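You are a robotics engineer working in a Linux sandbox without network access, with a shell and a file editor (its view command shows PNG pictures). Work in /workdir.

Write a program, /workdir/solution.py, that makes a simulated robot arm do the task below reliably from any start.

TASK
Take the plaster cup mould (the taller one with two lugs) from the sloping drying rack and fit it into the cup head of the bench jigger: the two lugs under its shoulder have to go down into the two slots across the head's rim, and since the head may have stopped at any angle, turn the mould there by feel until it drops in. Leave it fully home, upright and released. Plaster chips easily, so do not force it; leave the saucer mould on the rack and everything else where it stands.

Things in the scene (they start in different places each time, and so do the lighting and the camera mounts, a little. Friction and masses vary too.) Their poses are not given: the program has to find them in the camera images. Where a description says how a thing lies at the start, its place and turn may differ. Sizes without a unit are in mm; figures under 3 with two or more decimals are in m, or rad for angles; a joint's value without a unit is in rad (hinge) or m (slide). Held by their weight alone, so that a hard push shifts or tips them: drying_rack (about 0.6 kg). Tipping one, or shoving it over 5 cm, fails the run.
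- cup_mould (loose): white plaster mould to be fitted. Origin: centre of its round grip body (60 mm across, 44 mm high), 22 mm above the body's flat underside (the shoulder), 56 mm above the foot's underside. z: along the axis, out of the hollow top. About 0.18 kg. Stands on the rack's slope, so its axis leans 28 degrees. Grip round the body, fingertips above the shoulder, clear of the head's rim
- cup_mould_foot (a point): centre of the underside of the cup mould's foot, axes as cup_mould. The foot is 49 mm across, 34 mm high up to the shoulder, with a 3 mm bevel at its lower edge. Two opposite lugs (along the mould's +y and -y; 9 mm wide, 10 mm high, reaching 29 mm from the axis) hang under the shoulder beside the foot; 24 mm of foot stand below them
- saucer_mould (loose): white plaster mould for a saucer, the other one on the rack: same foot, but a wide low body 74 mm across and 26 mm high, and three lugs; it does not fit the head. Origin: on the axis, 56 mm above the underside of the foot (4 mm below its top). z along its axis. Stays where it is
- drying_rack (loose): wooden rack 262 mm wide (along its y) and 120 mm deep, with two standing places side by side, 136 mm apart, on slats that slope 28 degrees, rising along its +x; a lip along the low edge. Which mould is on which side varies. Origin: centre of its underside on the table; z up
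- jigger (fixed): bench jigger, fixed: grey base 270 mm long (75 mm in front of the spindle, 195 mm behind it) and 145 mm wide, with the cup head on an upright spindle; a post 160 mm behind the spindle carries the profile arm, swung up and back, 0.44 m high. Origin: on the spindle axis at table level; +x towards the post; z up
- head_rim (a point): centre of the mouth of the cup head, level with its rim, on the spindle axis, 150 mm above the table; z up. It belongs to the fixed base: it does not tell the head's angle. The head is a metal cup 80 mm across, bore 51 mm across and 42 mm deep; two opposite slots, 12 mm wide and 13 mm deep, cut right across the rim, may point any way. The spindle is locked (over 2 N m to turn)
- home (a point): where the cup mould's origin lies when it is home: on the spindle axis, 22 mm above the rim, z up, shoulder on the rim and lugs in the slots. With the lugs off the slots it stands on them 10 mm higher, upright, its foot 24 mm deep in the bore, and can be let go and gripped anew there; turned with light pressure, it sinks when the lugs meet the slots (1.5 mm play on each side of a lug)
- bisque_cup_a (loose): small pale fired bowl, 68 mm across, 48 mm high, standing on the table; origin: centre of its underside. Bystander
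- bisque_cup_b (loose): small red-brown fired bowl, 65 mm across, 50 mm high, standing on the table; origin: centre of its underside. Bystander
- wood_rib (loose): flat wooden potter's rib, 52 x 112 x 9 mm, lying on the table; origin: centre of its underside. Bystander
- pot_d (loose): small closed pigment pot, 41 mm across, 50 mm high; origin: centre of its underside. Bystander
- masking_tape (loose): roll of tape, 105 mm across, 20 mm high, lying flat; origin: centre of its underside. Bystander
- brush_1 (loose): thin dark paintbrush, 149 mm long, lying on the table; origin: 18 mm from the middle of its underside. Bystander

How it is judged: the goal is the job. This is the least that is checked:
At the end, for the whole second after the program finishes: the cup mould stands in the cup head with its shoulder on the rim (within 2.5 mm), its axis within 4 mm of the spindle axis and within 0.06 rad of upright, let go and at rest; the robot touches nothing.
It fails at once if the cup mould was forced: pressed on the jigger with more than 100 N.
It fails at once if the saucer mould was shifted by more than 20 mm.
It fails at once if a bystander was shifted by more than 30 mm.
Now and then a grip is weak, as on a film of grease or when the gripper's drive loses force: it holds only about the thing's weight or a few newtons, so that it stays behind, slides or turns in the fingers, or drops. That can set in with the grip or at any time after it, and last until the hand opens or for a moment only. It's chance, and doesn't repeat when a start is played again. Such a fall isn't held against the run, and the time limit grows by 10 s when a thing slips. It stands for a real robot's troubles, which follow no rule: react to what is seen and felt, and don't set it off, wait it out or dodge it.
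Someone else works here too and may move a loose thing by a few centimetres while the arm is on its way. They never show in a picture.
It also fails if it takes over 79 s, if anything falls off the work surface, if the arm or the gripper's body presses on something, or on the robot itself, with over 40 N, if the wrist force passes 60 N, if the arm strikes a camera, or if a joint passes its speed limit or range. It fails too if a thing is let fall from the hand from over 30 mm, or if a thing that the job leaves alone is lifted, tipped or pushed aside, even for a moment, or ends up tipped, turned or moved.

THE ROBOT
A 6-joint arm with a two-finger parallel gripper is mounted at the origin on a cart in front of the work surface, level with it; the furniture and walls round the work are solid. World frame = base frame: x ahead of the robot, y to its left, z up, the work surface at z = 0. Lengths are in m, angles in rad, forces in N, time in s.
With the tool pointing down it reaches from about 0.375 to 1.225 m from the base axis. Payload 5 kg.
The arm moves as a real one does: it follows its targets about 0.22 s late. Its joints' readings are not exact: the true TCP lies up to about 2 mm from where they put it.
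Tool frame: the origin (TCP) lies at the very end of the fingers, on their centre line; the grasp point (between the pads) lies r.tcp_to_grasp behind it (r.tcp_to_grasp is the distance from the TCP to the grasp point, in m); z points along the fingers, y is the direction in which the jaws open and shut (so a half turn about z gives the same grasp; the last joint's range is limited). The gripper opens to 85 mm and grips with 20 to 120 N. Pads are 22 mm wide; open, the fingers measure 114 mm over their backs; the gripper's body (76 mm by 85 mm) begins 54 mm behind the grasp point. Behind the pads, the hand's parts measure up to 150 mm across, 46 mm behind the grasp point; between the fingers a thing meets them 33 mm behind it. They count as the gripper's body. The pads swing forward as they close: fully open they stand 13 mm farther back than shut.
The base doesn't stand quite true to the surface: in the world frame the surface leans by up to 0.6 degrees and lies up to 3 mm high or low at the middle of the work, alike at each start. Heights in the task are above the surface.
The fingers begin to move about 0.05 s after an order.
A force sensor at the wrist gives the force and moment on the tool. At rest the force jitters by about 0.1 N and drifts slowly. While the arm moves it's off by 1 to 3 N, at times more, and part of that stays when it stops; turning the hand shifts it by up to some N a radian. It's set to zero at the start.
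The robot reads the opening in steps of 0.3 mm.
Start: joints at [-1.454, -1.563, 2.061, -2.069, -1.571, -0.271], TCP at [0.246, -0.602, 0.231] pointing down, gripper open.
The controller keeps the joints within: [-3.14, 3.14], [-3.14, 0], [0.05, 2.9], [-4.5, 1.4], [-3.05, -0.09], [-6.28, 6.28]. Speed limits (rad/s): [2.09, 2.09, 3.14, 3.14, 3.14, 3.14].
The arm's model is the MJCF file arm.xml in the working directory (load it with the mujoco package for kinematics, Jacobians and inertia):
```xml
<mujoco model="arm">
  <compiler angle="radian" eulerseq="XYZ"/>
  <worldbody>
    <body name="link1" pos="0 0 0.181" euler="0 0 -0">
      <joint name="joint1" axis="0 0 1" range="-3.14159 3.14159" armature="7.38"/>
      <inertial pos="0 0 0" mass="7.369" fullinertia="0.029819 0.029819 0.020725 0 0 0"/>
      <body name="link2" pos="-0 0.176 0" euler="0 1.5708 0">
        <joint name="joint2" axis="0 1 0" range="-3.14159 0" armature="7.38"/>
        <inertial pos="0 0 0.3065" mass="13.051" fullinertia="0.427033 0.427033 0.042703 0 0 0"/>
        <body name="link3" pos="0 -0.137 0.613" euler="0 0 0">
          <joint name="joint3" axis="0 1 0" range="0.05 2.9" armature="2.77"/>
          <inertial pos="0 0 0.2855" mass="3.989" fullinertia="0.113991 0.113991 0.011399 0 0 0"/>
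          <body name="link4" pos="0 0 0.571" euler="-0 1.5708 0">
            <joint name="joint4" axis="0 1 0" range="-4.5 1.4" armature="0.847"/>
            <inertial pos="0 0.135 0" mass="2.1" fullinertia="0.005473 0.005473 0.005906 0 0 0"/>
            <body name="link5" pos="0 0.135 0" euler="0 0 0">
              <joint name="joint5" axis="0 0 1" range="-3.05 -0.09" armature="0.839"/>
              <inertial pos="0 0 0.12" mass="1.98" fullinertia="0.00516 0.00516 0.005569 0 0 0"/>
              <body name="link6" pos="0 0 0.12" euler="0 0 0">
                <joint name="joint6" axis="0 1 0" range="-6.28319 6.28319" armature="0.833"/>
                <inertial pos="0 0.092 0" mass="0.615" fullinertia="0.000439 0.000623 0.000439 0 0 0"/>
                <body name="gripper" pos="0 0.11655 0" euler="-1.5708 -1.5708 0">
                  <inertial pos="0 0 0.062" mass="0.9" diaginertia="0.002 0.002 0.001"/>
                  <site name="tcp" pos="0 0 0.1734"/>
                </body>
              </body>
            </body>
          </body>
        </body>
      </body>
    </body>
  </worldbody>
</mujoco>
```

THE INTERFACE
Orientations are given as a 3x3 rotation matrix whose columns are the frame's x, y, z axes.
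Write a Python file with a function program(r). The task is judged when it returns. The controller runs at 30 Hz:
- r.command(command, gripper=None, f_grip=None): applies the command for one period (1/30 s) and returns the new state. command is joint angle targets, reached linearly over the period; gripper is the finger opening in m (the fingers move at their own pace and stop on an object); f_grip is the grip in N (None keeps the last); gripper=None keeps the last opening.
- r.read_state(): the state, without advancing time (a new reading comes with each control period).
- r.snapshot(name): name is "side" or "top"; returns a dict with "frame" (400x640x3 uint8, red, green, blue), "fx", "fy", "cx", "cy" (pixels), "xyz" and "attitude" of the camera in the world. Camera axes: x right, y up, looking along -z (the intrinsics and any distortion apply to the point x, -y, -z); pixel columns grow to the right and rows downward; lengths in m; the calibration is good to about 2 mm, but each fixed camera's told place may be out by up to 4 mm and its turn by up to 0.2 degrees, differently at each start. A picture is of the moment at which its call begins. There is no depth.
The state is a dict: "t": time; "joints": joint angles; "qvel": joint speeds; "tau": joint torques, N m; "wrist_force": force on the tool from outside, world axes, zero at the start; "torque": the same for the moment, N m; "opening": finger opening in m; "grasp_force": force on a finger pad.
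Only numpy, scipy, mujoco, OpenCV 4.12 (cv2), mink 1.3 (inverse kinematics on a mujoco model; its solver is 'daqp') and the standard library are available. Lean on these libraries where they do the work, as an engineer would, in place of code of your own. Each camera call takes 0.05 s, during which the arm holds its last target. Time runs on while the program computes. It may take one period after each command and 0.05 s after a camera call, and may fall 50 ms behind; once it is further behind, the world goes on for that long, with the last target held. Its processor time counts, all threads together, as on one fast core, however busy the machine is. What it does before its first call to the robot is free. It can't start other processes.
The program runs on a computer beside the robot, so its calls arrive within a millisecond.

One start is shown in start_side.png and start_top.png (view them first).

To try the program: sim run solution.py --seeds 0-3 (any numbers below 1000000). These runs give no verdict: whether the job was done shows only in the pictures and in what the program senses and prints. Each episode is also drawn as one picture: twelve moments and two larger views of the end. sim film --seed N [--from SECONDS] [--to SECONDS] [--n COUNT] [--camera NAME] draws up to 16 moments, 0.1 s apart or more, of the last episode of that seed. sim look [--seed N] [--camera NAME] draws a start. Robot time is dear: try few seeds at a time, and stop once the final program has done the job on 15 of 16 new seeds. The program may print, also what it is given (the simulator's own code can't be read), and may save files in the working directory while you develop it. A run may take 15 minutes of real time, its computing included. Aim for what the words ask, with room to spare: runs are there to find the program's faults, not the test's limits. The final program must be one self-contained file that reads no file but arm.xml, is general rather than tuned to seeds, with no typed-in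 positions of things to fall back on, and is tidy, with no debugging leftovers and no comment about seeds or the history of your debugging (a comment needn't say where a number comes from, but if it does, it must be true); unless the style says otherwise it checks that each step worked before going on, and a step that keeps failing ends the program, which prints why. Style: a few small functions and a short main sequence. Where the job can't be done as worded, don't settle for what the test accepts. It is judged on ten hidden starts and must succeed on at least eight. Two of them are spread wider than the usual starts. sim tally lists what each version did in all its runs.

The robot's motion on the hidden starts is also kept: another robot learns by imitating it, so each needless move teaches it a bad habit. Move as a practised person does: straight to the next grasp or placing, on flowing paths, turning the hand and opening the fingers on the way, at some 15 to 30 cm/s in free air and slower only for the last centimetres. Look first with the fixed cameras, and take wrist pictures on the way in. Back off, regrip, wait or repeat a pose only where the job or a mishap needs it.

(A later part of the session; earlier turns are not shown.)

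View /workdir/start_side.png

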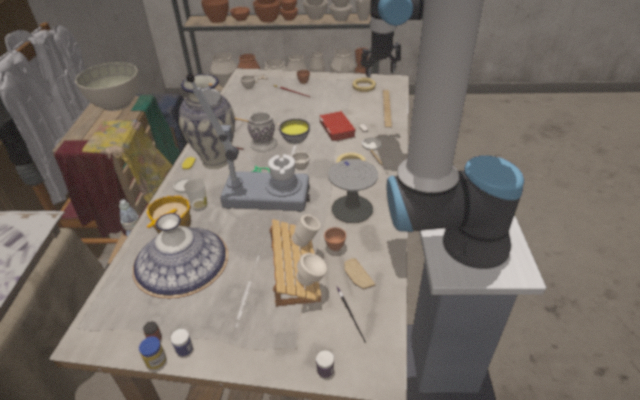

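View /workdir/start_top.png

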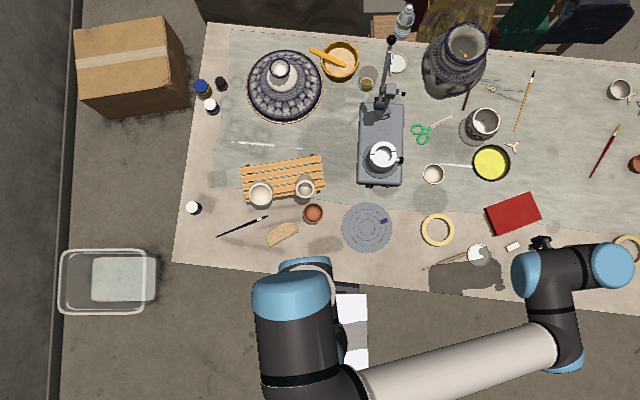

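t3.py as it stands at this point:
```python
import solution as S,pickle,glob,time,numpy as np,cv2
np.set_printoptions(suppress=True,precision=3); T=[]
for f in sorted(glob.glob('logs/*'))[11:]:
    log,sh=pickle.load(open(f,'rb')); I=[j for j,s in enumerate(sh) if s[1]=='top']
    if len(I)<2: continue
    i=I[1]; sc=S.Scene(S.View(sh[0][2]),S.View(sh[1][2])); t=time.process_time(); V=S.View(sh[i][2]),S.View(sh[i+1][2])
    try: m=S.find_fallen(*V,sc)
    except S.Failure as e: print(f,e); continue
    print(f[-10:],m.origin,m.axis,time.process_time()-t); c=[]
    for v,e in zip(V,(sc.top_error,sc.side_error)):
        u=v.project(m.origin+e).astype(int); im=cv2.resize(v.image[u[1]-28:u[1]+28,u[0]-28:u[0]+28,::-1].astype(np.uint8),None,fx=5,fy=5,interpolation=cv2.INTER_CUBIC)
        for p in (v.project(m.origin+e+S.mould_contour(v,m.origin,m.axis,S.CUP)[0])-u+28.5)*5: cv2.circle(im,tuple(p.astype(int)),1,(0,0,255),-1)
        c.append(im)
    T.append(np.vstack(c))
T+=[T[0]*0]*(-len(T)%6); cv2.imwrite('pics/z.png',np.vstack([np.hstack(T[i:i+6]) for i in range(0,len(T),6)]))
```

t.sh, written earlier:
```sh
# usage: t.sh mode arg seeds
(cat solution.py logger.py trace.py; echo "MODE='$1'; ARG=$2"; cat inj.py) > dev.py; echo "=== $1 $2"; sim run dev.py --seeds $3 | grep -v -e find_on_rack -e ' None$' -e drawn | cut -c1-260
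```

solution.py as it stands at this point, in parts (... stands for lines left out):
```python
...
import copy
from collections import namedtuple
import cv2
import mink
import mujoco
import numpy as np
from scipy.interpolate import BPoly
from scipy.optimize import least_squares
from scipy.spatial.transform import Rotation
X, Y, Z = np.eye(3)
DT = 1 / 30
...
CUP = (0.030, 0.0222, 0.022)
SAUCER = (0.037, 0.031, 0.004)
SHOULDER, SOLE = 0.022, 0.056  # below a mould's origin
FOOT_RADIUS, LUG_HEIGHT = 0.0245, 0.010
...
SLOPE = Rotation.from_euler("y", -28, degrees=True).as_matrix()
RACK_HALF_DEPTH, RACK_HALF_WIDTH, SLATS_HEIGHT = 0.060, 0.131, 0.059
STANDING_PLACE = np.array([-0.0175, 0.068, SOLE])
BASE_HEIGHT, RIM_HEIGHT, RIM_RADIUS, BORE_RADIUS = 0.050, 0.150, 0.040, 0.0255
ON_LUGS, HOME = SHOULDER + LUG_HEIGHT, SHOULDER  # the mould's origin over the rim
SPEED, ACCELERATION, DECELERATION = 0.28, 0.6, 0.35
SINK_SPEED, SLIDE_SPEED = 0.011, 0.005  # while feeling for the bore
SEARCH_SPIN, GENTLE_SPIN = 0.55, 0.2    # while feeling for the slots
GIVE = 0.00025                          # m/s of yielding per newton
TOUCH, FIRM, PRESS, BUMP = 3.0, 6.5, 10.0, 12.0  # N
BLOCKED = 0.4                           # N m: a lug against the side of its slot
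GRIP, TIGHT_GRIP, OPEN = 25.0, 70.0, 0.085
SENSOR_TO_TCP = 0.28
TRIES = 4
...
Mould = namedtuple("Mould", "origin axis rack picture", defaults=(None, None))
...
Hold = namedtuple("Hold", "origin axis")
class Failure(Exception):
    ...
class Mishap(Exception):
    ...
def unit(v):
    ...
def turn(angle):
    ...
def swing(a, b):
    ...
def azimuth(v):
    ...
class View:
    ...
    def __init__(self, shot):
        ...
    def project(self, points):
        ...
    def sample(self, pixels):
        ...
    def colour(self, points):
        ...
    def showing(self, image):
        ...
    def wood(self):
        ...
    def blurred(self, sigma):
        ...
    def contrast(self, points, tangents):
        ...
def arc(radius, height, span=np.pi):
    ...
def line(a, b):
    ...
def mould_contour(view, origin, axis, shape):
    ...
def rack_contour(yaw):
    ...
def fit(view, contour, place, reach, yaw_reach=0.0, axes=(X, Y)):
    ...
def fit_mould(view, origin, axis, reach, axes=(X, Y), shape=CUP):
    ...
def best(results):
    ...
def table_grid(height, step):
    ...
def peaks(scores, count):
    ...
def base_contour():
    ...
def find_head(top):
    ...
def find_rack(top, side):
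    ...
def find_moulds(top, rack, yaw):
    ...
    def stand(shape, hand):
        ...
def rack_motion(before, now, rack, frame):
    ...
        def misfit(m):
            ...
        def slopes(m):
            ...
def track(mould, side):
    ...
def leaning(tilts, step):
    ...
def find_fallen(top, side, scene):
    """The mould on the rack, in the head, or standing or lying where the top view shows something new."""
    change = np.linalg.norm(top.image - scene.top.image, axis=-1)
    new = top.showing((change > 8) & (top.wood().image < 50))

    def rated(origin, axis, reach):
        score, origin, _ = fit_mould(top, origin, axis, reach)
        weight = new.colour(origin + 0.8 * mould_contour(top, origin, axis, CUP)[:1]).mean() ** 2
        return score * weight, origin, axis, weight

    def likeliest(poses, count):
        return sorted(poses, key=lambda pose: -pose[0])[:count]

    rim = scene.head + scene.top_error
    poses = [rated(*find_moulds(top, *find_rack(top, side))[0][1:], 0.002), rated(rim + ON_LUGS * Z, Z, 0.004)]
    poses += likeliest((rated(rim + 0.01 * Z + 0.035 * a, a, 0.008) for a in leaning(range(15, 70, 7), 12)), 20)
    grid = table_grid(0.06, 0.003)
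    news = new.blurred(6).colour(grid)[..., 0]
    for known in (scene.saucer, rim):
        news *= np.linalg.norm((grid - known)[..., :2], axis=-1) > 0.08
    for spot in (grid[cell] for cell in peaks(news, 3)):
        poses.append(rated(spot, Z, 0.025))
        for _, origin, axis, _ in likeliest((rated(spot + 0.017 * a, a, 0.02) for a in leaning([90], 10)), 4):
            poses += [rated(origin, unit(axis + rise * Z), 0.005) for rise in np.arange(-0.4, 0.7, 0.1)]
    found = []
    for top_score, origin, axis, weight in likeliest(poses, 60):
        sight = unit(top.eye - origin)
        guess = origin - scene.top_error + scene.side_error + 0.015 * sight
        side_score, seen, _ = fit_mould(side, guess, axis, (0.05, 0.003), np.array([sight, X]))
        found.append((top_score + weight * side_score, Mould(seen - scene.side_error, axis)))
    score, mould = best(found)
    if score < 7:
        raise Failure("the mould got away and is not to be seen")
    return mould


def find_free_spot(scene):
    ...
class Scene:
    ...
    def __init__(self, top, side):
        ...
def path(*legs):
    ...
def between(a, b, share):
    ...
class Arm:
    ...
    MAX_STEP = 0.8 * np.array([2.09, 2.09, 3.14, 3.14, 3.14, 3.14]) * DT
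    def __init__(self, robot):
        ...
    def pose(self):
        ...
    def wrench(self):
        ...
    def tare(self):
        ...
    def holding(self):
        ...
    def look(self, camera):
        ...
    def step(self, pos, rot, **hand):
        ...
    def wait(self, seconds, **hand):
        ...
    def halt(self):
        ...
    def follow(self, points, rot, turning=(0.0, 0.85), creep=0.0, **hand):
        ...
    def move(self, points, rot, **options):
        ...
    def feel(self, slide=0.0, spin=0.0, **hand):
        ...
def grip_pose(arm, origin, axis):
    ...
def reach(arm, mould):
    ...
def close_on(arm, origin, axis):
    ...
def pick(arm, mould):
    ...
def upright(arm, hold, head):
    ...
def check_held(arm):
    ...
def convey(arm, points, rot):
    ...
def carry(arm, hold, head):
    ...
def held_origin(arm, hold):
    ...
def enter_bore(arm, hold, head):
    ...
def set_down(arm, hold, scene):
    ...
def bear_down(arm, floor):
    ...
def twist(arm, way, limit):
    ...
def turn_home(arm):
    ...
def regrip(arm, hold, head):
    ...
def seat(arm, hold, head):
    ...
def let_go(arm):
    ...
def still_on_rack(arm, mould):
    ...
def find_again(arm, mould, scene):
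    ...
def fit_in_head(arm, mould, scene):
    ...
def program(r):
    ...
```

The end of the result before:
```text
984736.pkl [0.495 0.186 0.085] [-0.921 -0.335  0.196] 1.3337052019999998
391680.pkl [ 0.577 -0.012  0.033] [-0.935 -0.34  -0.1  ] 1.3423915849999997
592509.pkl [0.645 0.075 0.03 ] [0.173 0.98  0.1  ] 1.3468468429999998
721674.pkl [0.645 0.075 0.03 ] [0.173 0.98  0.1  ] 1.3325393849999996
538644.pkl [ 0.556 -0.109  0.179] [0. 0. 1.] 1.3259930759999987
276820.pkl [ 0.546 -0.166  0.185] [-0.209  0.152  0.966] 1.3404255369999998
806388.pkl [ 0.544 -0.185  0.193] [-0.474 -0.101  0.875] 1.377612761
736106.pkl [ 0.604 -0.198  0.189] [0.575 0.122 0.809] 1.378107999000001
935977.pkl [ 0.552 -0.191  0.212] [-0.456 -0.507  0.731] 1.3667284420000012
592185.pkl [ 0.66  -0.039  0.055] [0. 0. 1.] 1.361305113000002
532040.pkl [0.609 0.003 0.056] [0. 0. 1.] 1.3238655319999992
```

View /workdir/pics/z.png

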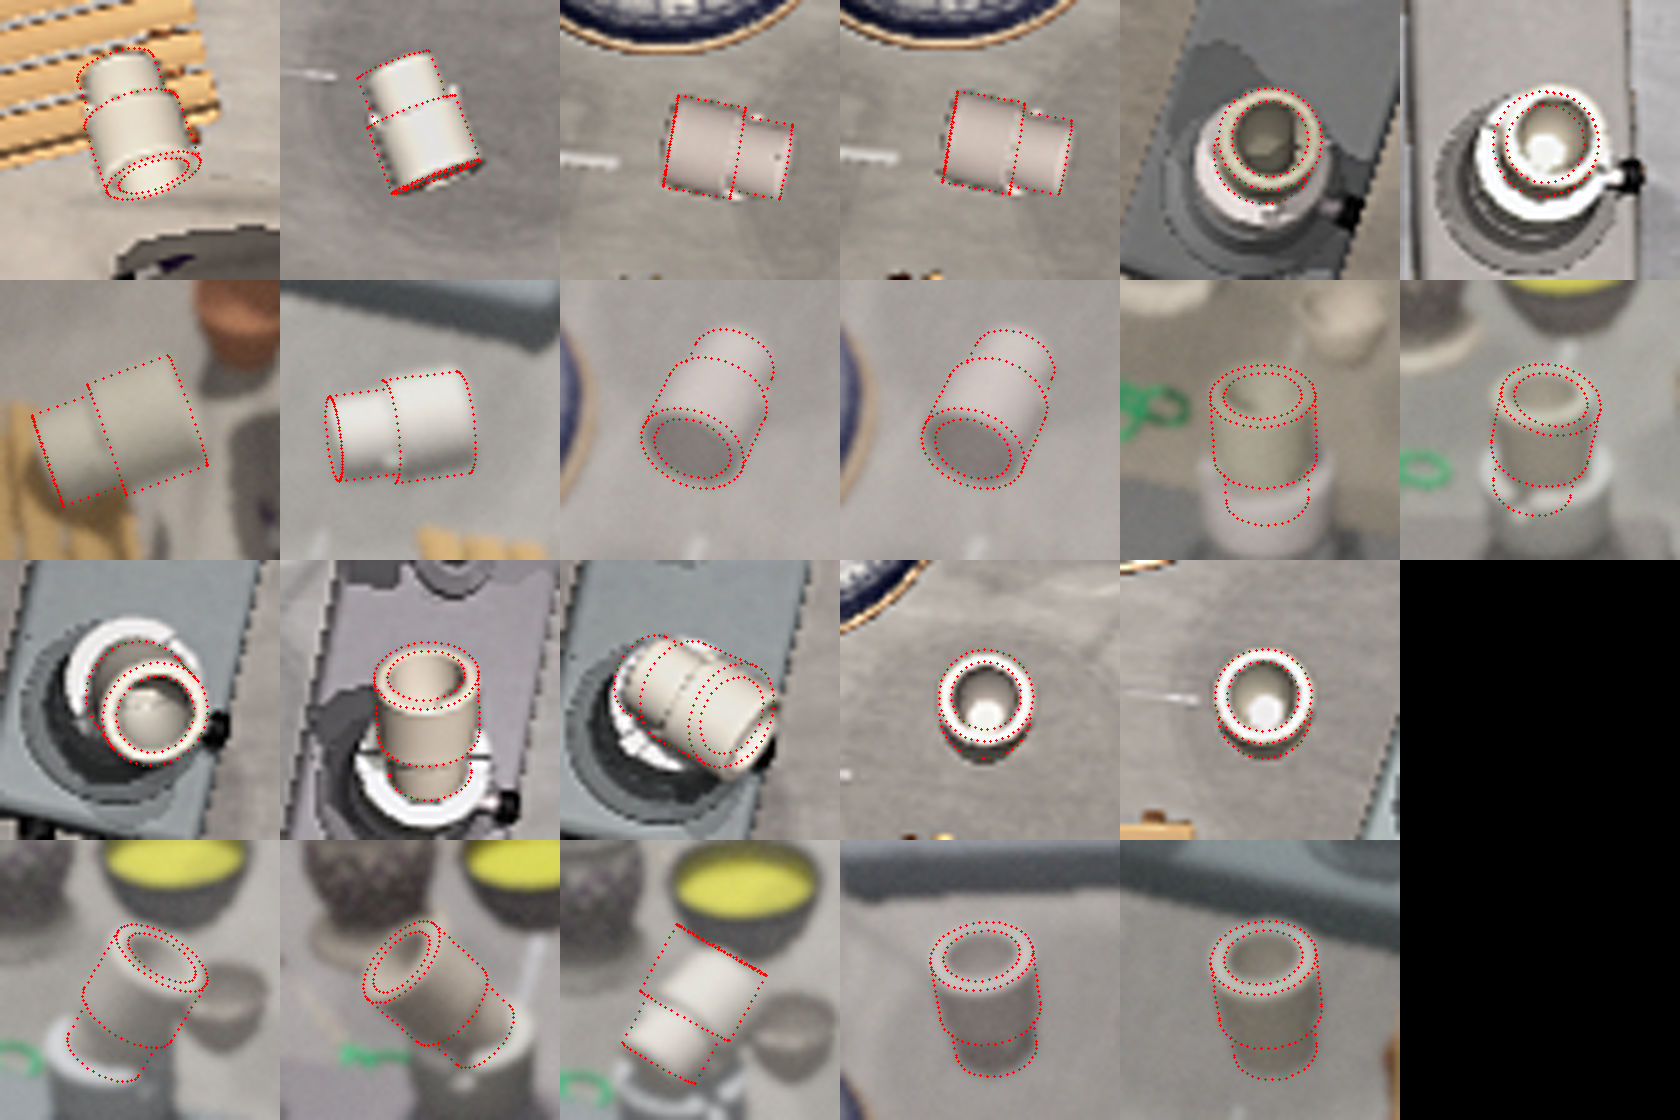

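```bash
cd /workdir; sed -i 's/leaning(range(15, 70, 7), 12)/leaning(range(24, 75, 7), 12)/' solution.py; python t3.py | sed -n 5,9p; cat >> inj.py <<'E'
if MODE=='rimtip':
    _c3=carry; _e3=enter_bore; _k=[0]
    def carry(arm,hold,head): _c3(arm,hold,head+np.array(ARG)*1e-3*(_k[0]==0))
    def enter_bore(arm,hold,head):
        _k[0]+=1
        if _k[0]>1: return _e3(arm,hold,head)
        while arm.feel()[2]<3 and arm.pos[2]>.17: pass
        arm.halt(); arm.wait(.5,gripper=.068); raise Mishap('test')
E
sh t.sh rimtip "(3,0,0)" 7 | grep -v track; python kin.py | awk 'NR>2' | head -20; cat solution.py
```

```text
538644.pkl [ 0.556 -0.109  0.179] [0. 0. 1.] 1.353367682
276820.pkl [ 0.548 -0.169  0.179] [0. 0. 1.] 1.3927768440000001
806388.pkl [ 0.545 -0.185  0.193] [-0.504 -0.107  0.857] 1.3774507509999996
736106.pkl [ 0.605 -0.197  0.194] [0.504 0.107 0.857] 1.3743304199999997
935977.pkl [ 0.549 -0.202  0.181] [-0.64  -0.711  0.292] 1.370030675999999
=== rimtip (3,0,0)
seed 7: ran (39.1 s, 1.97 s of it while the program computed)
  peaks (forces smoothed over 0.04 s; joint_speed as a share of its limit): {'wrist_N': 21.94, 'joint_speed': 0.51}
  printed:
    Fetching the mould again: test.
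    15.63 find_fallen (array([ 0.5446, -0.1842,  0.1933]), array([-0.5038, -0.1071,  0.8572]))
    15.63 find_again (array([ 0.5446, -0.1842,  0.1933]), array([-0.5038, -0.1071,  0.8572])) [ 246.4 -601.1  231.9] [ 0.25  0.46  0.11 -0.  ]
    25.03 enter_bore True [ 565.1 -180.6  172.7] [ 0.41  1.08  7.71 -0.02]
    27.43 twist (0.9253333333333326, np.False_) [ 565.2 -181.8  171.8] [-5.78 -8.17  2.39 -0.06]
    32.63 twist (2.263666666666668, np.False_) [ 565.7 -185.4  171. ] [ 0.93 -6.66  2.24 -0.06]
    34.30 twist (0.12533333333333335, np.True_) [ 566.3 -186.1  162.7] [3.07 1.7  8.18 0.59]
    34.40 turn_home True [ 566.3 -186.1  162.6] [ 1.57  2.44 10.46  0.72]
    35.63 regrip Hold(origin=array([ 0.    ,  0.    , -0.0157]), axis=array([ 0.,  0., -1.])) [ 566.3 -185.6  166.6] [-7.04 12.06 14.98 -0.17]
    36.50 twist (0.14533333333333331, np.True_) [ 566.4 -184.9  166.6] [ 2.68  6.02  8.29 -0.86]
    36.60 turn_home True [ 566.3 -185.   166.6] [-0.19  3.38  8.85 -0.65]
    /workdir/logs/1799223571378598446.pkl
1 run
0.42 0.05 -25 1 [0.431 0.546 0.277 0.207 0.291 2.773 0.116 0.044 9.    7.067]
0.42 0.05 -25 -1 [0.353 0.721 0.214 0.137 0.302 2.9   0.022 0.046 9.    6.467]
0.42 0.05 20 1 [0.371 0.613 0.208 0.137 0.314 2.9   0.082 0.042 0.071 6.867]
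0.42 0.05 20 -1 [ 0.405  0.432  0.267  0.17   0.322  2.84  -0.027  0.048  9.     6.1  ]
0.42 0.05 60 1 [0.344 0.314 0.276 0.189 0.365 2.789 0.037 0.046 0.073 6.533]
0.42 0.05 60 -1 [0.458 0.272 0.411 0.288 0.357 2.613 0.02  0.051 9.    6.   ]
0.42 0.3 -25 1 [0.559 0.527 0.3   0.327 0.313 2.534 0.117 0.04  9.    8.333]
0.42 0.3 -25 -1 [0.436 0.664 0.25  0.248 0.304 2.694 0.117 0.041 9.    7.633]
0.42 0.3 20 1 [0.5   0.615 0.245 0.243 0.286 2.703 0.141 0.039 0.056 8.067]
0.42 0.3 20 -1 [0.461 0.515 0.264 0.195 0.289 2.795 0.138 0.045 9.    7.233]
0.42 0.3 60 1 [0.452 0.452 0.28  0.198 0.309 2.789 0.136 0.042 0.071 7.7  ]
0.42 0.3 60 -1 [0.512 0.35  0.379 0.268 0.319 2.652 0.136 0.044 9.    7.167]
0.5 0.05 -25 1 [0.508 0.435 0.338 0.27  0.291 2.648 0.116 0.042 9.    7.067]
0.5 0.05 -25 -1 [0.433 0.549 0.287 0.183 0.286 2.816 0.014 0.048 9.    6.333]
0.5 0.05 20 1 [0.449 0.48  0.285 0.184 0.299 2.814 0.091 0.043 0.074 6.767]
0.5 0.05 20 -1 [0.485 0.394 0.343 0.231 0.311 2.726 0.022 0.052 9.    6.033]
0.5 0.05 60 1 [0.423 0.268 0.353 0.243 0.352 2.702 0.056 0.047 0.091 6.433]
0.5 0.05 60 -1 [0.538 0.299 0.485 0.345 0.349 2.493 0.017 0.054 9.    6.033]
0.5 0.3 -25 1 [0.62  0.44  0.347 0.349 0.309 2.485 0.117 0.041 0.08  8.333]
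0.5 0.3 -25 -1 [0.503 0.513 0.304 0.294 0.301 2.601 0.117 0.043 9.    7.533]
"""Take the cup mould from the drying rack and seat it in the jigger's cup head.

The fixed cameras place the rack, the mould and the head to a few millimetres; the rest is
done by feel: the foot slides into the bore, and the mould is turned until its lugs drop in.
"""
import copy
from collections import namedtuple

import cv2
import mink
import mujoco
import numpy as np
from scipy.interpolate import BPoly
from scipy.optimize import least_squares
from scipy.spatial.transform import Rotation

X, Y, Z = np.eye(3)
DT = 1 / 30

# Moulds as (outer radius, radius of the hollow, height of the top over the origin).
CUP = (0.030, 0.0222, 0.022)
SAUCER = (0.037, 0.031, 0.004)
SHOULDER, SOLE = 0.022, 0.056  # below a mould's origin
FOOT_RADIUS, LUG_HEIGHT = 0.0245, 0.010
# The rack's frame lies in the middle of the slats' surface, with x up the slope.
SLOPE = Rotation.from_euler("y", -28, degrees=True).as_matrix()
RACK_HALF_DEPTH, RACK_HALF_WIDTH, SLATS_HEIGHT = 0.060, 0.131, 0.059
STANDING_PLACE = np.array([-0.0175, 0.068, SOLE])
BASE_HEIGHT, RIM_HEIGHT, RIM_RADIUS, BORE_RADIUS = 0.050, 0.150, 0.040, 0.0255
ON_LUGS, HOME = SHOULDER + LUG_HEIGHT, SHOULDER  # the mould's origin over the rim

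SPEED, ACCELERATION, DECELERATION = 0.28, 0.6, 0.35
SINK_SPEED, SLIDE_SPEED = 0.011, 0.005  # while feeling for the bore
SEARCH_SPIN, GENTLE_SPIN = 0.55, 0.2    # while feeling for the slots
GIVE = 0.00025                          # m/s of yielding per newton
TOUCH, FIRM, PRESS, BUMP = 3.0, 6.5, 10.0, 12.0  # N
BLOCKED = 0.4                           # N m: a lug against the side of its slot
GRIP, TIGHT_GRIP, OPEN = 25.0, 70.0, 0.085
SENSOR_TO_TCP = 0.28
TRIES = 4

# For a mould on the rack: the rack's place, and a side view that shows them so.
Mould = namedtuple("Mould", "origin axis rack picture", defaults=(None, None))
# The held mould's origin and axis in the tool frame.
Hold = namedtuple("Hold", "origin axis")


class Failure(Exception):
    """The job cannot be finished."""


class Mishap(Exception):
    """The mould is not in the hand as it should be, and has to be fetched again."""


def unit(v):
    return v / np.linalg.norm(v, axis=-1, keepdims=True)


def turn(angle):
    """Rotation matrix (or matrices) about the vertical."""
    return Rotation.from_rotvec(np.multiply.outer(angle, Z)).as_matrix()


def swing(a, b):
    """The shortest rotation that takes direction a to direction b."""
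    return Rotation.align_vectors(b, a)[0]


def azimuth(v):
    return np.arctan2(v[1], v[0])


# ---------------------------------------------------------------- seeing

class View:
    """One calibrated picture."""

    def __init__(self, shot):
        self.image = shot["frame"].astype(np.float32)
        self.eye = np.asarray(shot["xyz"])
        self.axes = np.asarray(shot["attitude"]) * [1, -1, -1]
        self.focal = np.array([shot["fx"], shot["fy"]])
        self.centre = np.array([shot["cx"], shot["cy"]])

    def project(self, points):
        local = (points - self.eye) @ self.axes
        return local[..., :2] / local[..., 2:] * self.focal + self.centre

    def sample(self, pixels):
        return np.atleast_3d(cv2.remap(self.image, pixels.astype(np.float32), None, cv2.INTER_LINEAR))

    def colour(self, points):
        return self.sample(self.project(points))

    def showing(self, image):
        """Another image from the same viewpoint."""
        view = copy.copy(self)
        view.image = image.astype(np.float32)
        return view

    def wood(self):
        """How much each pixel has the rack's colour, from 0 to 100; shadows hardly change this."""
        red, green, blue = cv2.split(self.image)
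        warmth = (red - blue) / (red + green + blue + 1)
        return self.showing(np.clip((warmth - 0.11) / 0.0006, 0, 100) * (green - blue > 0.34 * (red - blue)))

    def blurred(self, sigma):
        return self.showing(cv2.GaussianBlur(self.image, (0, 0), sigma))

    def contrast(self, points, tangents):
        """Mean edge strength across each of a batch of contours."""
        pixels = self.project(points)
        across = 0.8 * unit(self.project(points + 1e-3 * tangents) - pixels)[..., ::-1] * [1, -1]
        step = self.sample(pixels + across) - self.sample(pixels - across)
        return np.sqrt(np.linalg.norm(step, axis=-1) + 2).mean(axis=-1)


def arc(radius, height, span=np.pi):
    """Points and tangents of a circle about z, or of its part within span of +x."""
    count = int(radius * span / 0.002)
    a = span * ((2 * np.arange(count) + 1) / count - 1)
    return np.array([np.c_[radius * np.cos(a), radius * np.sin(a), np.full(count, height)],
                     np.c_[-np.sin(a), np.cos(a), np.zeros(count)]])


def line(a, b):
    """Points and tangents of a straight edge."""
    along = np.subtract(b, a)
    points = np.linspace(a, b, max(2, int(np.linalg.norm(along) / 0.004)))
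    return np.array([points, np.broadcast_to(unit(along), points.shape)])


def mould_contour(view, origin, axis, shape):
    """The edges of a mould that this view can see, relative to the mould's origin."""
    radius, hollow, top = shape
    sight = unit(view.eye - origin)
    across = unit(np.cross(axis, sight))
    facing = np.cross(across, axis)
    rise = sight @ axis / (sight @ facing)
    foot_top = -SHOULDER - max(rise, 0) * np.sqrt(radius ** 2 - FOOT_RADIUS ** 2)
    sole = 0.002 - SOLE
    edges = [arc(radius, -SHOULDER, np.pi / 2)]
    if abs(rise) < 3:
        edges += [line([0, y, -SHOULDER], [0, y, top]) for y in (-radius, radius)]
    if rise > 0:
        edges += [arc(radius, top), arc(hollow, top)]
    else:
        edges += [arc(radius, top, np.pi / 2), arc(FOOT_RADIUS, sole)]
    if foot_top > sole:
        edges += [line([0, y, sole], [0, y, foot_top]) for y in (-FOOT_RADIUS, FOOT_RADIUS)]
        edges.append(arc(FOOT_RADIUS, sole, np.pi / 2))
    return np.concatenate(edges, axis=1) @ [facing, across, axis]


def rack_contour(yaw):
    """The high edge and the two ends of the slats."""
    d, w = RACK_HALF_DEPTH, RACK_HALF_WIDTH
    edges = [line([d, -w, 0], [d, w, 0])] + [line([0.01 - d, y, 0], [d, y, 0]) for y in (-w, w)]
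    return np.concatenate(edges, axis=1) @ (turn(yaw) @ SLOPE).T


def fit(view, contour, place, reach, yaw_reach=0.0, axes=(X, Y)):
    """Slide (along axes) and turn a contour onto the picture's edges; returns score, place, yaw."""
    best = np.zeros(3)
    span = np.array([*np.broadcast_to(reach, 2), yaw_reach])
    step = np.array([0.0025, 0.0025, 0.025])
    for _ in range(4):
        ticks = [b + s * np.arange(-round(r / s), round(r / s) + 1) for b, r, s in zip(best, span, step)]
        tries = np.stack(np.meshgrid(*ticks), axis=-1).reshape(-1, 3)
        points, tangents = contour[:, None] @ turn(-tries[:, 2])
        scores = view.contrast(points + (place + tries[:, :2] @ axes)[:, None], tangents)
        best = tries[scores.argmax()]
        span, step = step * (span > 0) / 2, step / 2
    return scores.max(), place + best[:2] @ axes, best[2]


def fit_mould(view, origin, axis, reach, axes=(X, Y), shape=CUP):
    """Slide a mould with a known axis onto the picture; returns score, origin, axis."""
    score, origin, _ = fit(view, mould_contour(view, origin, axis, shape), origin, reach, axes=axes)
    return score, origin, axis


def best(results):
    """The result whose first item, its score, is highest."""
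    return max(results, key=lambda result: result[0])


def table_grid(height, step):
    """Points of a level plane across the arm's reach."""
    xs, ys = np.arange(0.25, 1.0, step), np.arange(-0.7, 0.7, step)
    return np.stack(np.broadcast_arrays(xs[:, None], ys, height), axis=-1)


def peaks(scores, count):
    """The cells of the highest local maxima of a score map."""
    tops = scores == cv2.dilate(scores, np.ones((21, 21)))
    return [tuple(cell) for cell in np.argwhere(tops)[np.argsort(-scores[tops])[:count]]]


def base_contour():
    """The outline of the jigger's base, about its spindle."""
    corners = [[x, y, 0] for x, y in ((-0.075, -0.0725), (0.195, -0.0725), (0.195, 0.0725), (-0.075, 0.0725))]
    return np.concatenate([line(corners[i - 1], corners[i]) for i in range(4)], axis=1)[:, ::2]


def find_head(top):
    """The centre of the head's rim: a ring lighter than what is round it, on the jigger's base."""
    grid = table_grid(RIM_HEIGHT, 0.002)
    slope = np.array(np.gradient(np.log(top.colour(grid).mean(axis=-1) + 20)))
    slope /= np.linalg.norm(slope, axis=0) + 0.04  # so that a ring in shadow counts as much as a lit one
    cells = 0.002 * np.mgrid[-22:23, -22:23]
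    inward = -cells * (abs(np.hypot(*cells) - RIM_RADIUS) < 0.002)
    scores = sum(cv2.filter2D(s, -1, kernel) for s, kernel in zip(slope, inward))
    rim = np.concatenate([arc(RIM_RADIUS, 0), arc(BORE_RADIUS, 0)], axis=1)
    found = []
    for cell in peaks(scores, 5):
        rim_score, centre, _ = fit(top, rim, grid[cell], 0.003)
        base_score = fit(top, base_contour(), centre * [1, 1, 0] + BASE_HEIGHT * Z, 0.0, np.pi)[0]
        found.append((rim_score * base_score, centre))
    score, centre = best(found)
    if score < 45:
        raise Failure("the jigger's head is not to be seen")
    return centre


def find_rack(top, side):
    """Place and yaw of the slats, by their colour in both views and then by their edges."""
    grid = table_grid(SLATS_HEIGHT, 0.006)
    mask = top.wood().colour(grid)[..., 0] * cv2.dilate(side.wood().colour(grid), np.ones((7, 7)))
    cells = 0.006 * np.moveaxis(np.mgrid[-29:30, -29:30], 0, -1)
    yaws, scores = np.radians(np.arange(-90, 90, 6)), []
    for yaw in yaws:
        outside = (abs(cells @ turn(yaw)[:2, :2]) - [RACK_HALF_DEPTH, RACK_HALF_WIDTH]).max(axis=-1)
        scores.append(cv2.filter2D(mask, -1, 2.0 * (outside < 0) - (outside < 0.02)))
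    found = []
    for cell in peaks(np.max(scores, axis=0), 3):
        yaw = yaws[np.argmax([s[cell] for s in scores])]
        score, place, more = fit(top, rack_contour(yaw), grid[cell], 0.015, 0.1)
        found.append((score, place, yaw + more))
    return best(found)[1:]


def find_moulds(top, rack, yaw):
    """The fits of the cup mould and the saucer mould on the rack, told apart by their size."""
    frame = turn(yaw) @ SLOPE

    def stand(shape, hand):
        guess = rack + frame @ (STANDING_PLACE * [1, hand, 1])
        return fit_mould(top, guess, frame[:, 2], (0.008, 0.05), frame.T[:2], shape)

    pairs = [(stand(CUP, hand), stand(SAUCER, -hand)) for hand in (1, -1)]
    return max(pairs, key=lambda pair: pair[0][0] + pair[1][0])


def rack_motion(before, now, rack, frame):
    """The shift and turn (x, y, yaw) that carry the rack from one wood view to another."""
    slats = np.moveaxis(np.mgrid[-0.11:0.11:0.008, -0.18:0.18:0.008], 0, -1) @ frame.T[:2]
    motion = np.zeros(3)
    for sigma in (5, 1.5):
        wanted, view = before.blurred(sigma).colour(rack + slats), now.blurred(sigma)

        def misfit(m):
            return (view.colour(rack + [m[0], m[1], 0] + slats @ turn(m[2]).T) - wanted).ravel()

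        def slopes(m):
            return np.transpose([(misfit(m + d) - misfit(m - d)) / 0.004 for d in 0.002 * np.eye(3)])

        motion = least_squares(misfit, motion, slopes, loss="soft_l1", f_scale=10, x_scale="jac", max_nfev=12).x
    return motion


def track(mould, side):
    """Follow the rack, and the mould along its lip, into a newer side view; returns misfit, Mould."""
    before, now = mould.picture.wood(), side.wood()
    frame = turn(azimuth(-mould.axis)) @ SLOPE
    x, y, yaw = rack_motion(before, now, mould.rack, frame)
    rack, turned = mould.rack + [x, y, 0], turn(yaw) @ frame
    lip = np.arange(-0.05, 0.05, 0.001)[:, None] * turned[:, 1]
    origins = rack + turn(yaw) @ (mould.origin - mould.rack) + lip
    foot = np.mgrid[-0.04:0.041:0.004, -0.085:-0.02:0.004].reshape(2, -1).T
< truncated lines 324-423 >
..., 2.09, 3.14, 3.14, 3.14, 3.14]) * DT

    def __init__(self, robot):
        model = mujoco.MjModel.from_xml_path("arm.xml")
        self.target, self.actual = mink.Configuration(model), mink.Configuration(model)
        self.task = mink.FrameTask("tcp", "site", position_cost=1.0, orientation_cost=0.3)
        self.robot = robot
        self.state = robot.read_state()
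        self.target.update(self.state["joints"])
        self.pos, self.rot = self.start_pos, self.start_rot = self.pose()
        self.velocity = np.zeros(3)
        self.zero, self.offset = np.zeros(6), np.zeros(3)
        self.sums = np.c_[np.eye(3), np.zeros(3)]
        self.touching = False

    def pose(self):
        """The measured position and attitude of the TCP."""
        self.actual.update(self.state["joints"])
        tcp = self.actual.get_transform_frame_to_world("tcp", "site")
        return tcp.translation(), tcp.rotation().as_matrix()

    def wrench(self):
        """Contact force and moment: the reading less an offset that turns with the hand, less a zero."""
        turned = (self.pose()[1] - self.start_rot) @ self.offset
        return np.r_[self.state["wrist_force"] - turned, self.state["torque"]] - self.zero

    def tare(self):
        """In free air, refine the sensor's offset (least squares) and let its zero follow the reading."""
        turned = self.pose()[1] - self.start_rot
        self.sums += turned.T @ np.c_[turned, self.state["wrist_force"]]
        self.offset = np.linalg.solve(self.sums[:, :3], self.sums[:, 3])
        self.zero += 0.15 * self.wrench()

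    def holding(self):
        return abs(self.state["opening"] - 2 * CUP[0]) < 0.005

    def look(self, camera):
        return View(self.robot.snapshot(camera))

    def step(self, pos, rot, **hand):
        """Command a pose of the TCP for one period."""
        self.velocity, self.pos, self.rot = (pos - self.pos) / DT, pos, rot
        before = self.target.q
        self.task.set_target(mink.SE3.from_rotation_and_translation(mink.SO3.from_matrix(rot), pos))
        for _ in range(2):
            self.target.integrate_inplace(mink.solve_ik(self.target, [self.task], DT, "daqp", 1e-6), DT)
        change = self.target.q - before
        self.target.update(before + change / max(1, *abs(change) / self.MAX_STEP))
        self.state = self.robot.command(self.target.q, **hand)

    def wait(self, seconds, **hand):
        for _ in range(round(seconds / DT)):
            self.step(self.pos, self.rot, **hand)

    def halt(self):
        """Stop where the arm is, not at the target that runs ahead of it."""
        self.step(*self.pose())
        self.wait(0.2)

    def follow(self, points, rot, turning=(0.0, 0.85), creep=0.0, **hand):
        """Run along a path through free air, yielding the distance left after each period.

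        The hand turns to rot over the given share of the path. The path ends at rest or,
        if creep gives a length, with a last stretch at the speed of feeling.
        """
        run = np.r_[0, np.cumsum(np.linalg.norm(np.diff(points, axis=0), axis=1))]
        first = np.clip(self.velocity @ unit(points[1] - points[0]), 0, SPEED)
        last = SINK_SPEED if creep else 0.0
        pace = np.sqrt(np.minimum(first ** 2 + 2 * ACCELERATION * run,
                                  last ** 2 + 2 * DECELERATION * np.maximum(run[-1] - run - creep, 0)))
        pace = np.minimum(pace, SPEED)
        times = np.r_[0, np.cumsum(2 * np.diff(run) / (pace[1:] + pace[:-1]))]
        start_rot, start, t = self.rot, self.robot.read_state()["t"], 0.0
        while t < times[-1]:
            t = min(t + 2.5 * DT, self.robot.read_state()["t"] - start + DT)
            done = np.interp(t, times, run)
            share = np.interp(done / run[-1], turning, (0, 1))
            self.step(np.array([np.interp(done, run, p) for p in points.T]),
                      between(start_rot, rot, share * share * (3 - 2 * share)), **hand)
            self.tare()
            yield run[-1] - done

    def move(self, points, rot, **options):
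        for _ in self.follow(points, rot, **options):
            pass

    def feel(self, slide=0.0, spin=0.0, **hand):
        """One period of bearing down lightly while yielding sideways; returns the wrench."""
        force = self.wrench()[:3]
        was_touching, self.touching = self.touching, force[2] > TOUCH
        velocity = np.clip(GIVE * force + slide, -SINK_SPEED, SINK_SPEED)
        velocity[2] = GIVE * min(force[2] - PRESS, 4) if self.touching else -SINK_SPEED
        pos = self.pos + velocity * DT
        if self.touching and (not was_touching or force[2] > 2 * PRESS):
            pos[2] = max(pos[2], self.pose()[0][2] - 0.0004)  # take back the target's lead
        self.step(pos, turn(spin * DT) @ self.rot, **hand)
        return self.wrench()


# ---------------------------------------------------------------- the job

def grip_pose(arm, origin, axis):
    """The TCP pose that takes the mould round its body: along its axis, or aslant if it lies."""
    back, clearance = (axis, 0.003) if axis[2] > 0.5 else (unit(Z + 0.7 * axis), 0.010)
    jaws = unit(np.cross(Z, axis) if axis[2] < 0.99 else arm.rot[:, 1] * [1, 1, 0])
    jaws = jaws if jaws @ arm.rot[:, 1] >= 0 else -jaws
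    return origin + (clearance - arm.robot.tcp_to_grasp) * back, np.c_[np.cross(back, jaws), jaws, -back]


def reach(arm, mould):
    """Bring the open fingers round the mould, or return its new pose if it is moved on the way."""
    goal, rot = grip_pose(arm, mould.origin, mould.axis)
    back, way = -rot[:, 2], (goal - arm.pos) * [1, 1, 0]
    far, entry = np.linalg.norm(way), goal + 0.055 * back
    lead = arm.pos + 0.35 * way + 0.13 * far * (X + 0.5 * Z)  # bows the path up and away from the base
    bend = entry + min(0.05, 0.02 + 0.1 * far) * back
    points = path([arm.pos, lead, bend + min(0.17, 0.3 * far) * (Z + 0.2 * X), bend, entry], [entry, goal])
    on_rack = mould.rack is not None
    looks = [d for d in (0.35, 0.075) if on_rack and d < far + 0.06]
    for left in arm.follow(points, rot, creep=0.0 if on_rack else 0.012, gripper=OPEN):
        if left < 0.1 and np.linalg.norm(arm.wrench()[:3]) > BUMP:
            arm.halt()
            raise Mishap("the fingers met something on the way to it")
        if looks and left < looks[0]:
            looks.pop(0)
            misfit, moved = track(mould, arm.look("side"))
            if misfit > 22:
                arm.halt()
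                raise Mishap("it is no longer where it was seen")
            if np.linalg.norm(moved.origin - mould.origin) > 0.003:
                if left < 0.2:
                    arm.halt()
                return moved
    return None


def close_on(arm, origin, axis):
    """Grip the mould once the arm has caught up with its target."""
    arm.wait(0.15)
    arm.wait(0.35, gripper=0.0, f_grip=GRIP)
    if not arm.holding():
        raise Mishap("the fingers did not close on its body")
    return Hold((origin - arm.pos) @ arm.rot, axis @ arm.rot)


def pick(arm, mould):
    for _ in range(TRIES):
        moved = reach(arm, mould)
        if not moved:
            return close_on(arm, mould.origin, mould.axis)
        mould = moved
    raise Failure("the mould does not stay still")


def upright(arm, hold, head):
    """The nearest attitude that holds the mould upright with the wrist clear of the jigger's post."""
    rot = swing(arm.rot @ hold.axis, Z).as_matrix() @ arm.rot
    if rot[2, 2] < -0.8:
        return rot
    lean = azimuth(rot[:, 2]) - azimuth(head)
    return turn(np.pi / 2 - lean % np.pi) @ rot


def check_held(arm):
    if arm.state["opening"] < 1.5 * CUP[0]:
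        arm.halt()
        raise Mishap("it slipped out of the fingers")


def convey(arm, points, rot):
    """Take the mould along a path that ends just over a surface, minding the grip and an early touch."""
    for left in arm.follow(points, rot, turning=(0.07, 0.75), creep=0.005):
        check_held(arm)
        if left < 0.03 and arm.wrench()[2] > FIRM:
            return


def carry(arm, hold, head):
    """Lift the mould clear, set it upright on the way and bring its foot just over the bore."""
    rot = upright(arm, hold, head)
    goal = head + (SOLE + 0.003) * Z - rot @ hold.origin
    entry, out = goal + 0.017 * Z, -arm.rot[:, 2]
    clear = arm.pos + 0.035 * out
    rise = max(goal[2] + 0.085 - arm.pos[2], 0.08)
    over = [clear, clear + 0.025 * out, clear + 0.005 * out + rise * Z, entry + 0.085 * Z, entry]
    convey(arm, path([arm.pos, clear], over, [entry, goal]), rot)


def held_origin(arm, hold):
    pos, rot = arm.pose()
    return pos + rot @ hold.origin


def enter_bore(arm, hold, head):
    """Sink the foot into the bore, sliding it away from where it meets the rim. True once it is in.

    Only unloaded travel counts as depth: under load it may be the fingers that slide on the mould.
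    """
    lever = arm.rot @ (SENSOR_TO_TCP * Z + hold.origin - SOLE * hold.axis)
    sole = held_origin(arm, hold) - SOLE * Z - head
    wrench, depth = np.zeros(6), -sole[2]
    for _ in range(round(10.0 / DT)):
        check_held(arm)
        sideways = np.linalg.norm(wrench[:2])
        last, sole = sole, held_origin(arm, hold) - SOLE * Z - head
        if wrench[2] < max(2.0, 0.8 * sideways):
            depth += last[2] - sole[2]
        slipped = -sole[2] - depth
        if depth > 0.012:
            if arm.touching or -sole[2] > SOLE - HOME + 0.005:
                return True
        elif slipped > 0.005 or np.linalg.norm(sole[:2]) > 0.02 or sideways > BUMP:
            break
        away_from_contact = np.cross(wrench[3:] - np.cross(lever, wrench[:3]), Z)
        slide = SLIDE_SPEED * unit(away_from_contact) if wrench[2] > 4.2 else 0.0
        wrench += 0.5 * (arm.feel(slide, f_grip=TIGHT_GRIP if slipped > 0.0025 else None) - wrench)
    return False


def set_down(arm, hold, scene):
    """Stand the mould on the table to be gripped anew; let go on the rim, it would tip over."""
    goal = find_free_spot(scene) + (SOLE + 0.015) * Z - arm.rot @ hold.origin
    over = goal * [1, 1, 0] + arm.pos[2] * Z
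    clear = arm.pos + 0.025 * Z
    convey(arm, path([arm.pos, clear], [clear, clear + 0.07 * Z, over + 0.16 * Z, over - 0.02 * Z, goal]), arm.rot)
    while arm.wrench()[2] < 2.5 and arm.pos[2] > goal[2] - 0.035:
        arm.feel()
    arm.halt()


def bear_down(arm, floor):
    """Press until the mould stands firm, easing any twist. False if the hand only slides on."""
    wrench, firm = arm.wrench(), 0
    for _ in range(round(3.0 / DT)):
        wrench = arm.feel(spin=0.2 * wrench[5])
        firm = firm + 1 if wrench[2] > FIRM else 0
        if firm >= 3 or arm.pose()[0][2] < floor:
            break
    return firm >= 3


def twist(arm, way, limit):
    """Turn under light pressure until the mould gives way or is blocked; returns angle, blocked."""
    angle, spin, blocked = 0.0, 0.0, False
    while angle < limit and not blocked and arm.wrench()[2] > TOUCH:
        spin = min(spin + 0.06, GENTLE_SPIN if angle < 0.16 else SEARCH_SPIN)
        moment = arm.feel(spin=way * spin)[5]
        arm.zero[5] += 0.03 * moment  # the reading creeps as the hand turns
        angle, blocked = angle + spin * DT, -way * moment > BLOCKED
    to_middle = -0.04 if blocked else 0.03 * spin / SEARCH_SPIN  # of the lugs' play
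    arm.rot = turn(way * to_middle) @ arm.pose()[1]
    return angle, blocked


def turn_home(arm):
    """Turn the mould until it drops in. True once it neither turns nor sinks any further."""
    way = 1.0 if arm.state["joints"][5] > 0 else -1.0  # towards the middle of the last joint's range
    floor, left = arm.pose()[0][2] - LUG_HEIGHT - 0.003, 1.4 * np.pi
    if not bear_down(arm, floor):
        return False
    while left > 0 and arm.holding():
        level = arm.pose()[0][2]
        angle, blocked = twist(arm, way, left)
        left -= angle
        if not bear_down(arm, floor):
            return False
        if blocked and arm.pose()[0][2] > level - 0.001:
            return True
    return False


def regrip(arm, hold, head):
    """Let the mould stand in the bore and grip it anew from straight above."""
    origin = np.r_[held_origin(arm, hold)[:2], head[2] + ON_LUGS]
    goal, rot = grip_pose(arm, origin, Z)
    arm.wait(0.3, gripper=OPEN)
    if arm.rot[2, 2] > -0.99:
        out = arm.pos - 0.07 * arm.rot[:, 2]
        points = path([arm.pos, out, out + 0.05 * Z, goal + 0.12 * Z, goal + 0.04 * Z], [goal + 0.04 * Z, goal])
    else:
        points = path([arm.pos, goal + 0.005 * Z, goal])
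    arm.move(points, rot, turning=(0.2, 0.75), creep=0.003)
    return close_on(arm, origin, Z)


def seat(arm, hold, head):
    """Turn the mould home, gripping it anew if it is held aslant or the grip does not serve."""
    if arm.rot[2, 2] < -0.99 and turn_home(arm) and abs(held_origin(arm, hold)[2] - head[2] - HOME) < 0.006:
        return
    for _ in range(TRIES):
        hold = regrip(arm, hold, head)
        if turn_home(arm):
            return
    raise Failure("the lugs do not go down into the slots")


def let_go(arm):
    """Open the fingers and draw them clear."""
    arm.wait(0.2, gripper=OPEN)
    arm.move(path([arm.pos, arm.pos - 0.07 * arm.rot[:, 2]]), arm.rot)
    arm.wait(0.2)


def still_on_rack(arm, mould):
    if mould.rack is None:
        return None
    misfit, mould = track(mould, arm.look("side"))
    return mould if misfit < 8 else None


def find_again(arm, mould, scene):
    """Find a mould that got away: left on the rack, or else by a look with the arm out of the way."""
    let_go(arm)
    left_behind = still_on_rack(arm, mould)
    if left_behind:
        return left_behind
    rise = max(0.5 - 1.5 * arm.pos[2], 0.03) * Z
    arm.move(path([arm.pos, arm.pos + rise, arm.start_pos + 0.15 * (X + Y + Z), arm.start_pos]),
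             arm.start_rot, turning=(0.15, 0.95))
    arm.wait(0.3)
    return still_on_rack(arm, mould) or find_fallen(arm.look("top"), arm.look("side"), scene)


def fit_in_head(arm, mould, scene):
    hold = pick(arm, mould)
    in_bore = mould.axis[2] > 0.99 and np.linalg.norm((mould.origin - scene.head)[:2]) < 0.01
    if not in_bore:
        carry(arm, hold, scene.head)
        if not enter_bore(arm, hold, scene.head):
            set_down(arm, hold, scene)
            raise Mishap("its foot would not go into the bore as it was held")
    seat(arm, hold, scene.head)
    let_go(arm)


def program(r):
    arm = Arm(r)
    try:
        scene = Scene(arm.look("top"), arm.look("side"))
        mould = scene.mould
        for _ in range(TRIES):
            try:
                return fit_in_head(arm, mould, scene)
            except Mishap as mishap:
                print(f"Fetching the mould again: {mishap}.")
                mould = find_again(arm, mould, scene)
        raise Failure("the mould keeps getting away")
    except Failure as failure:
        print(f"Stopped: {failure}.")
```

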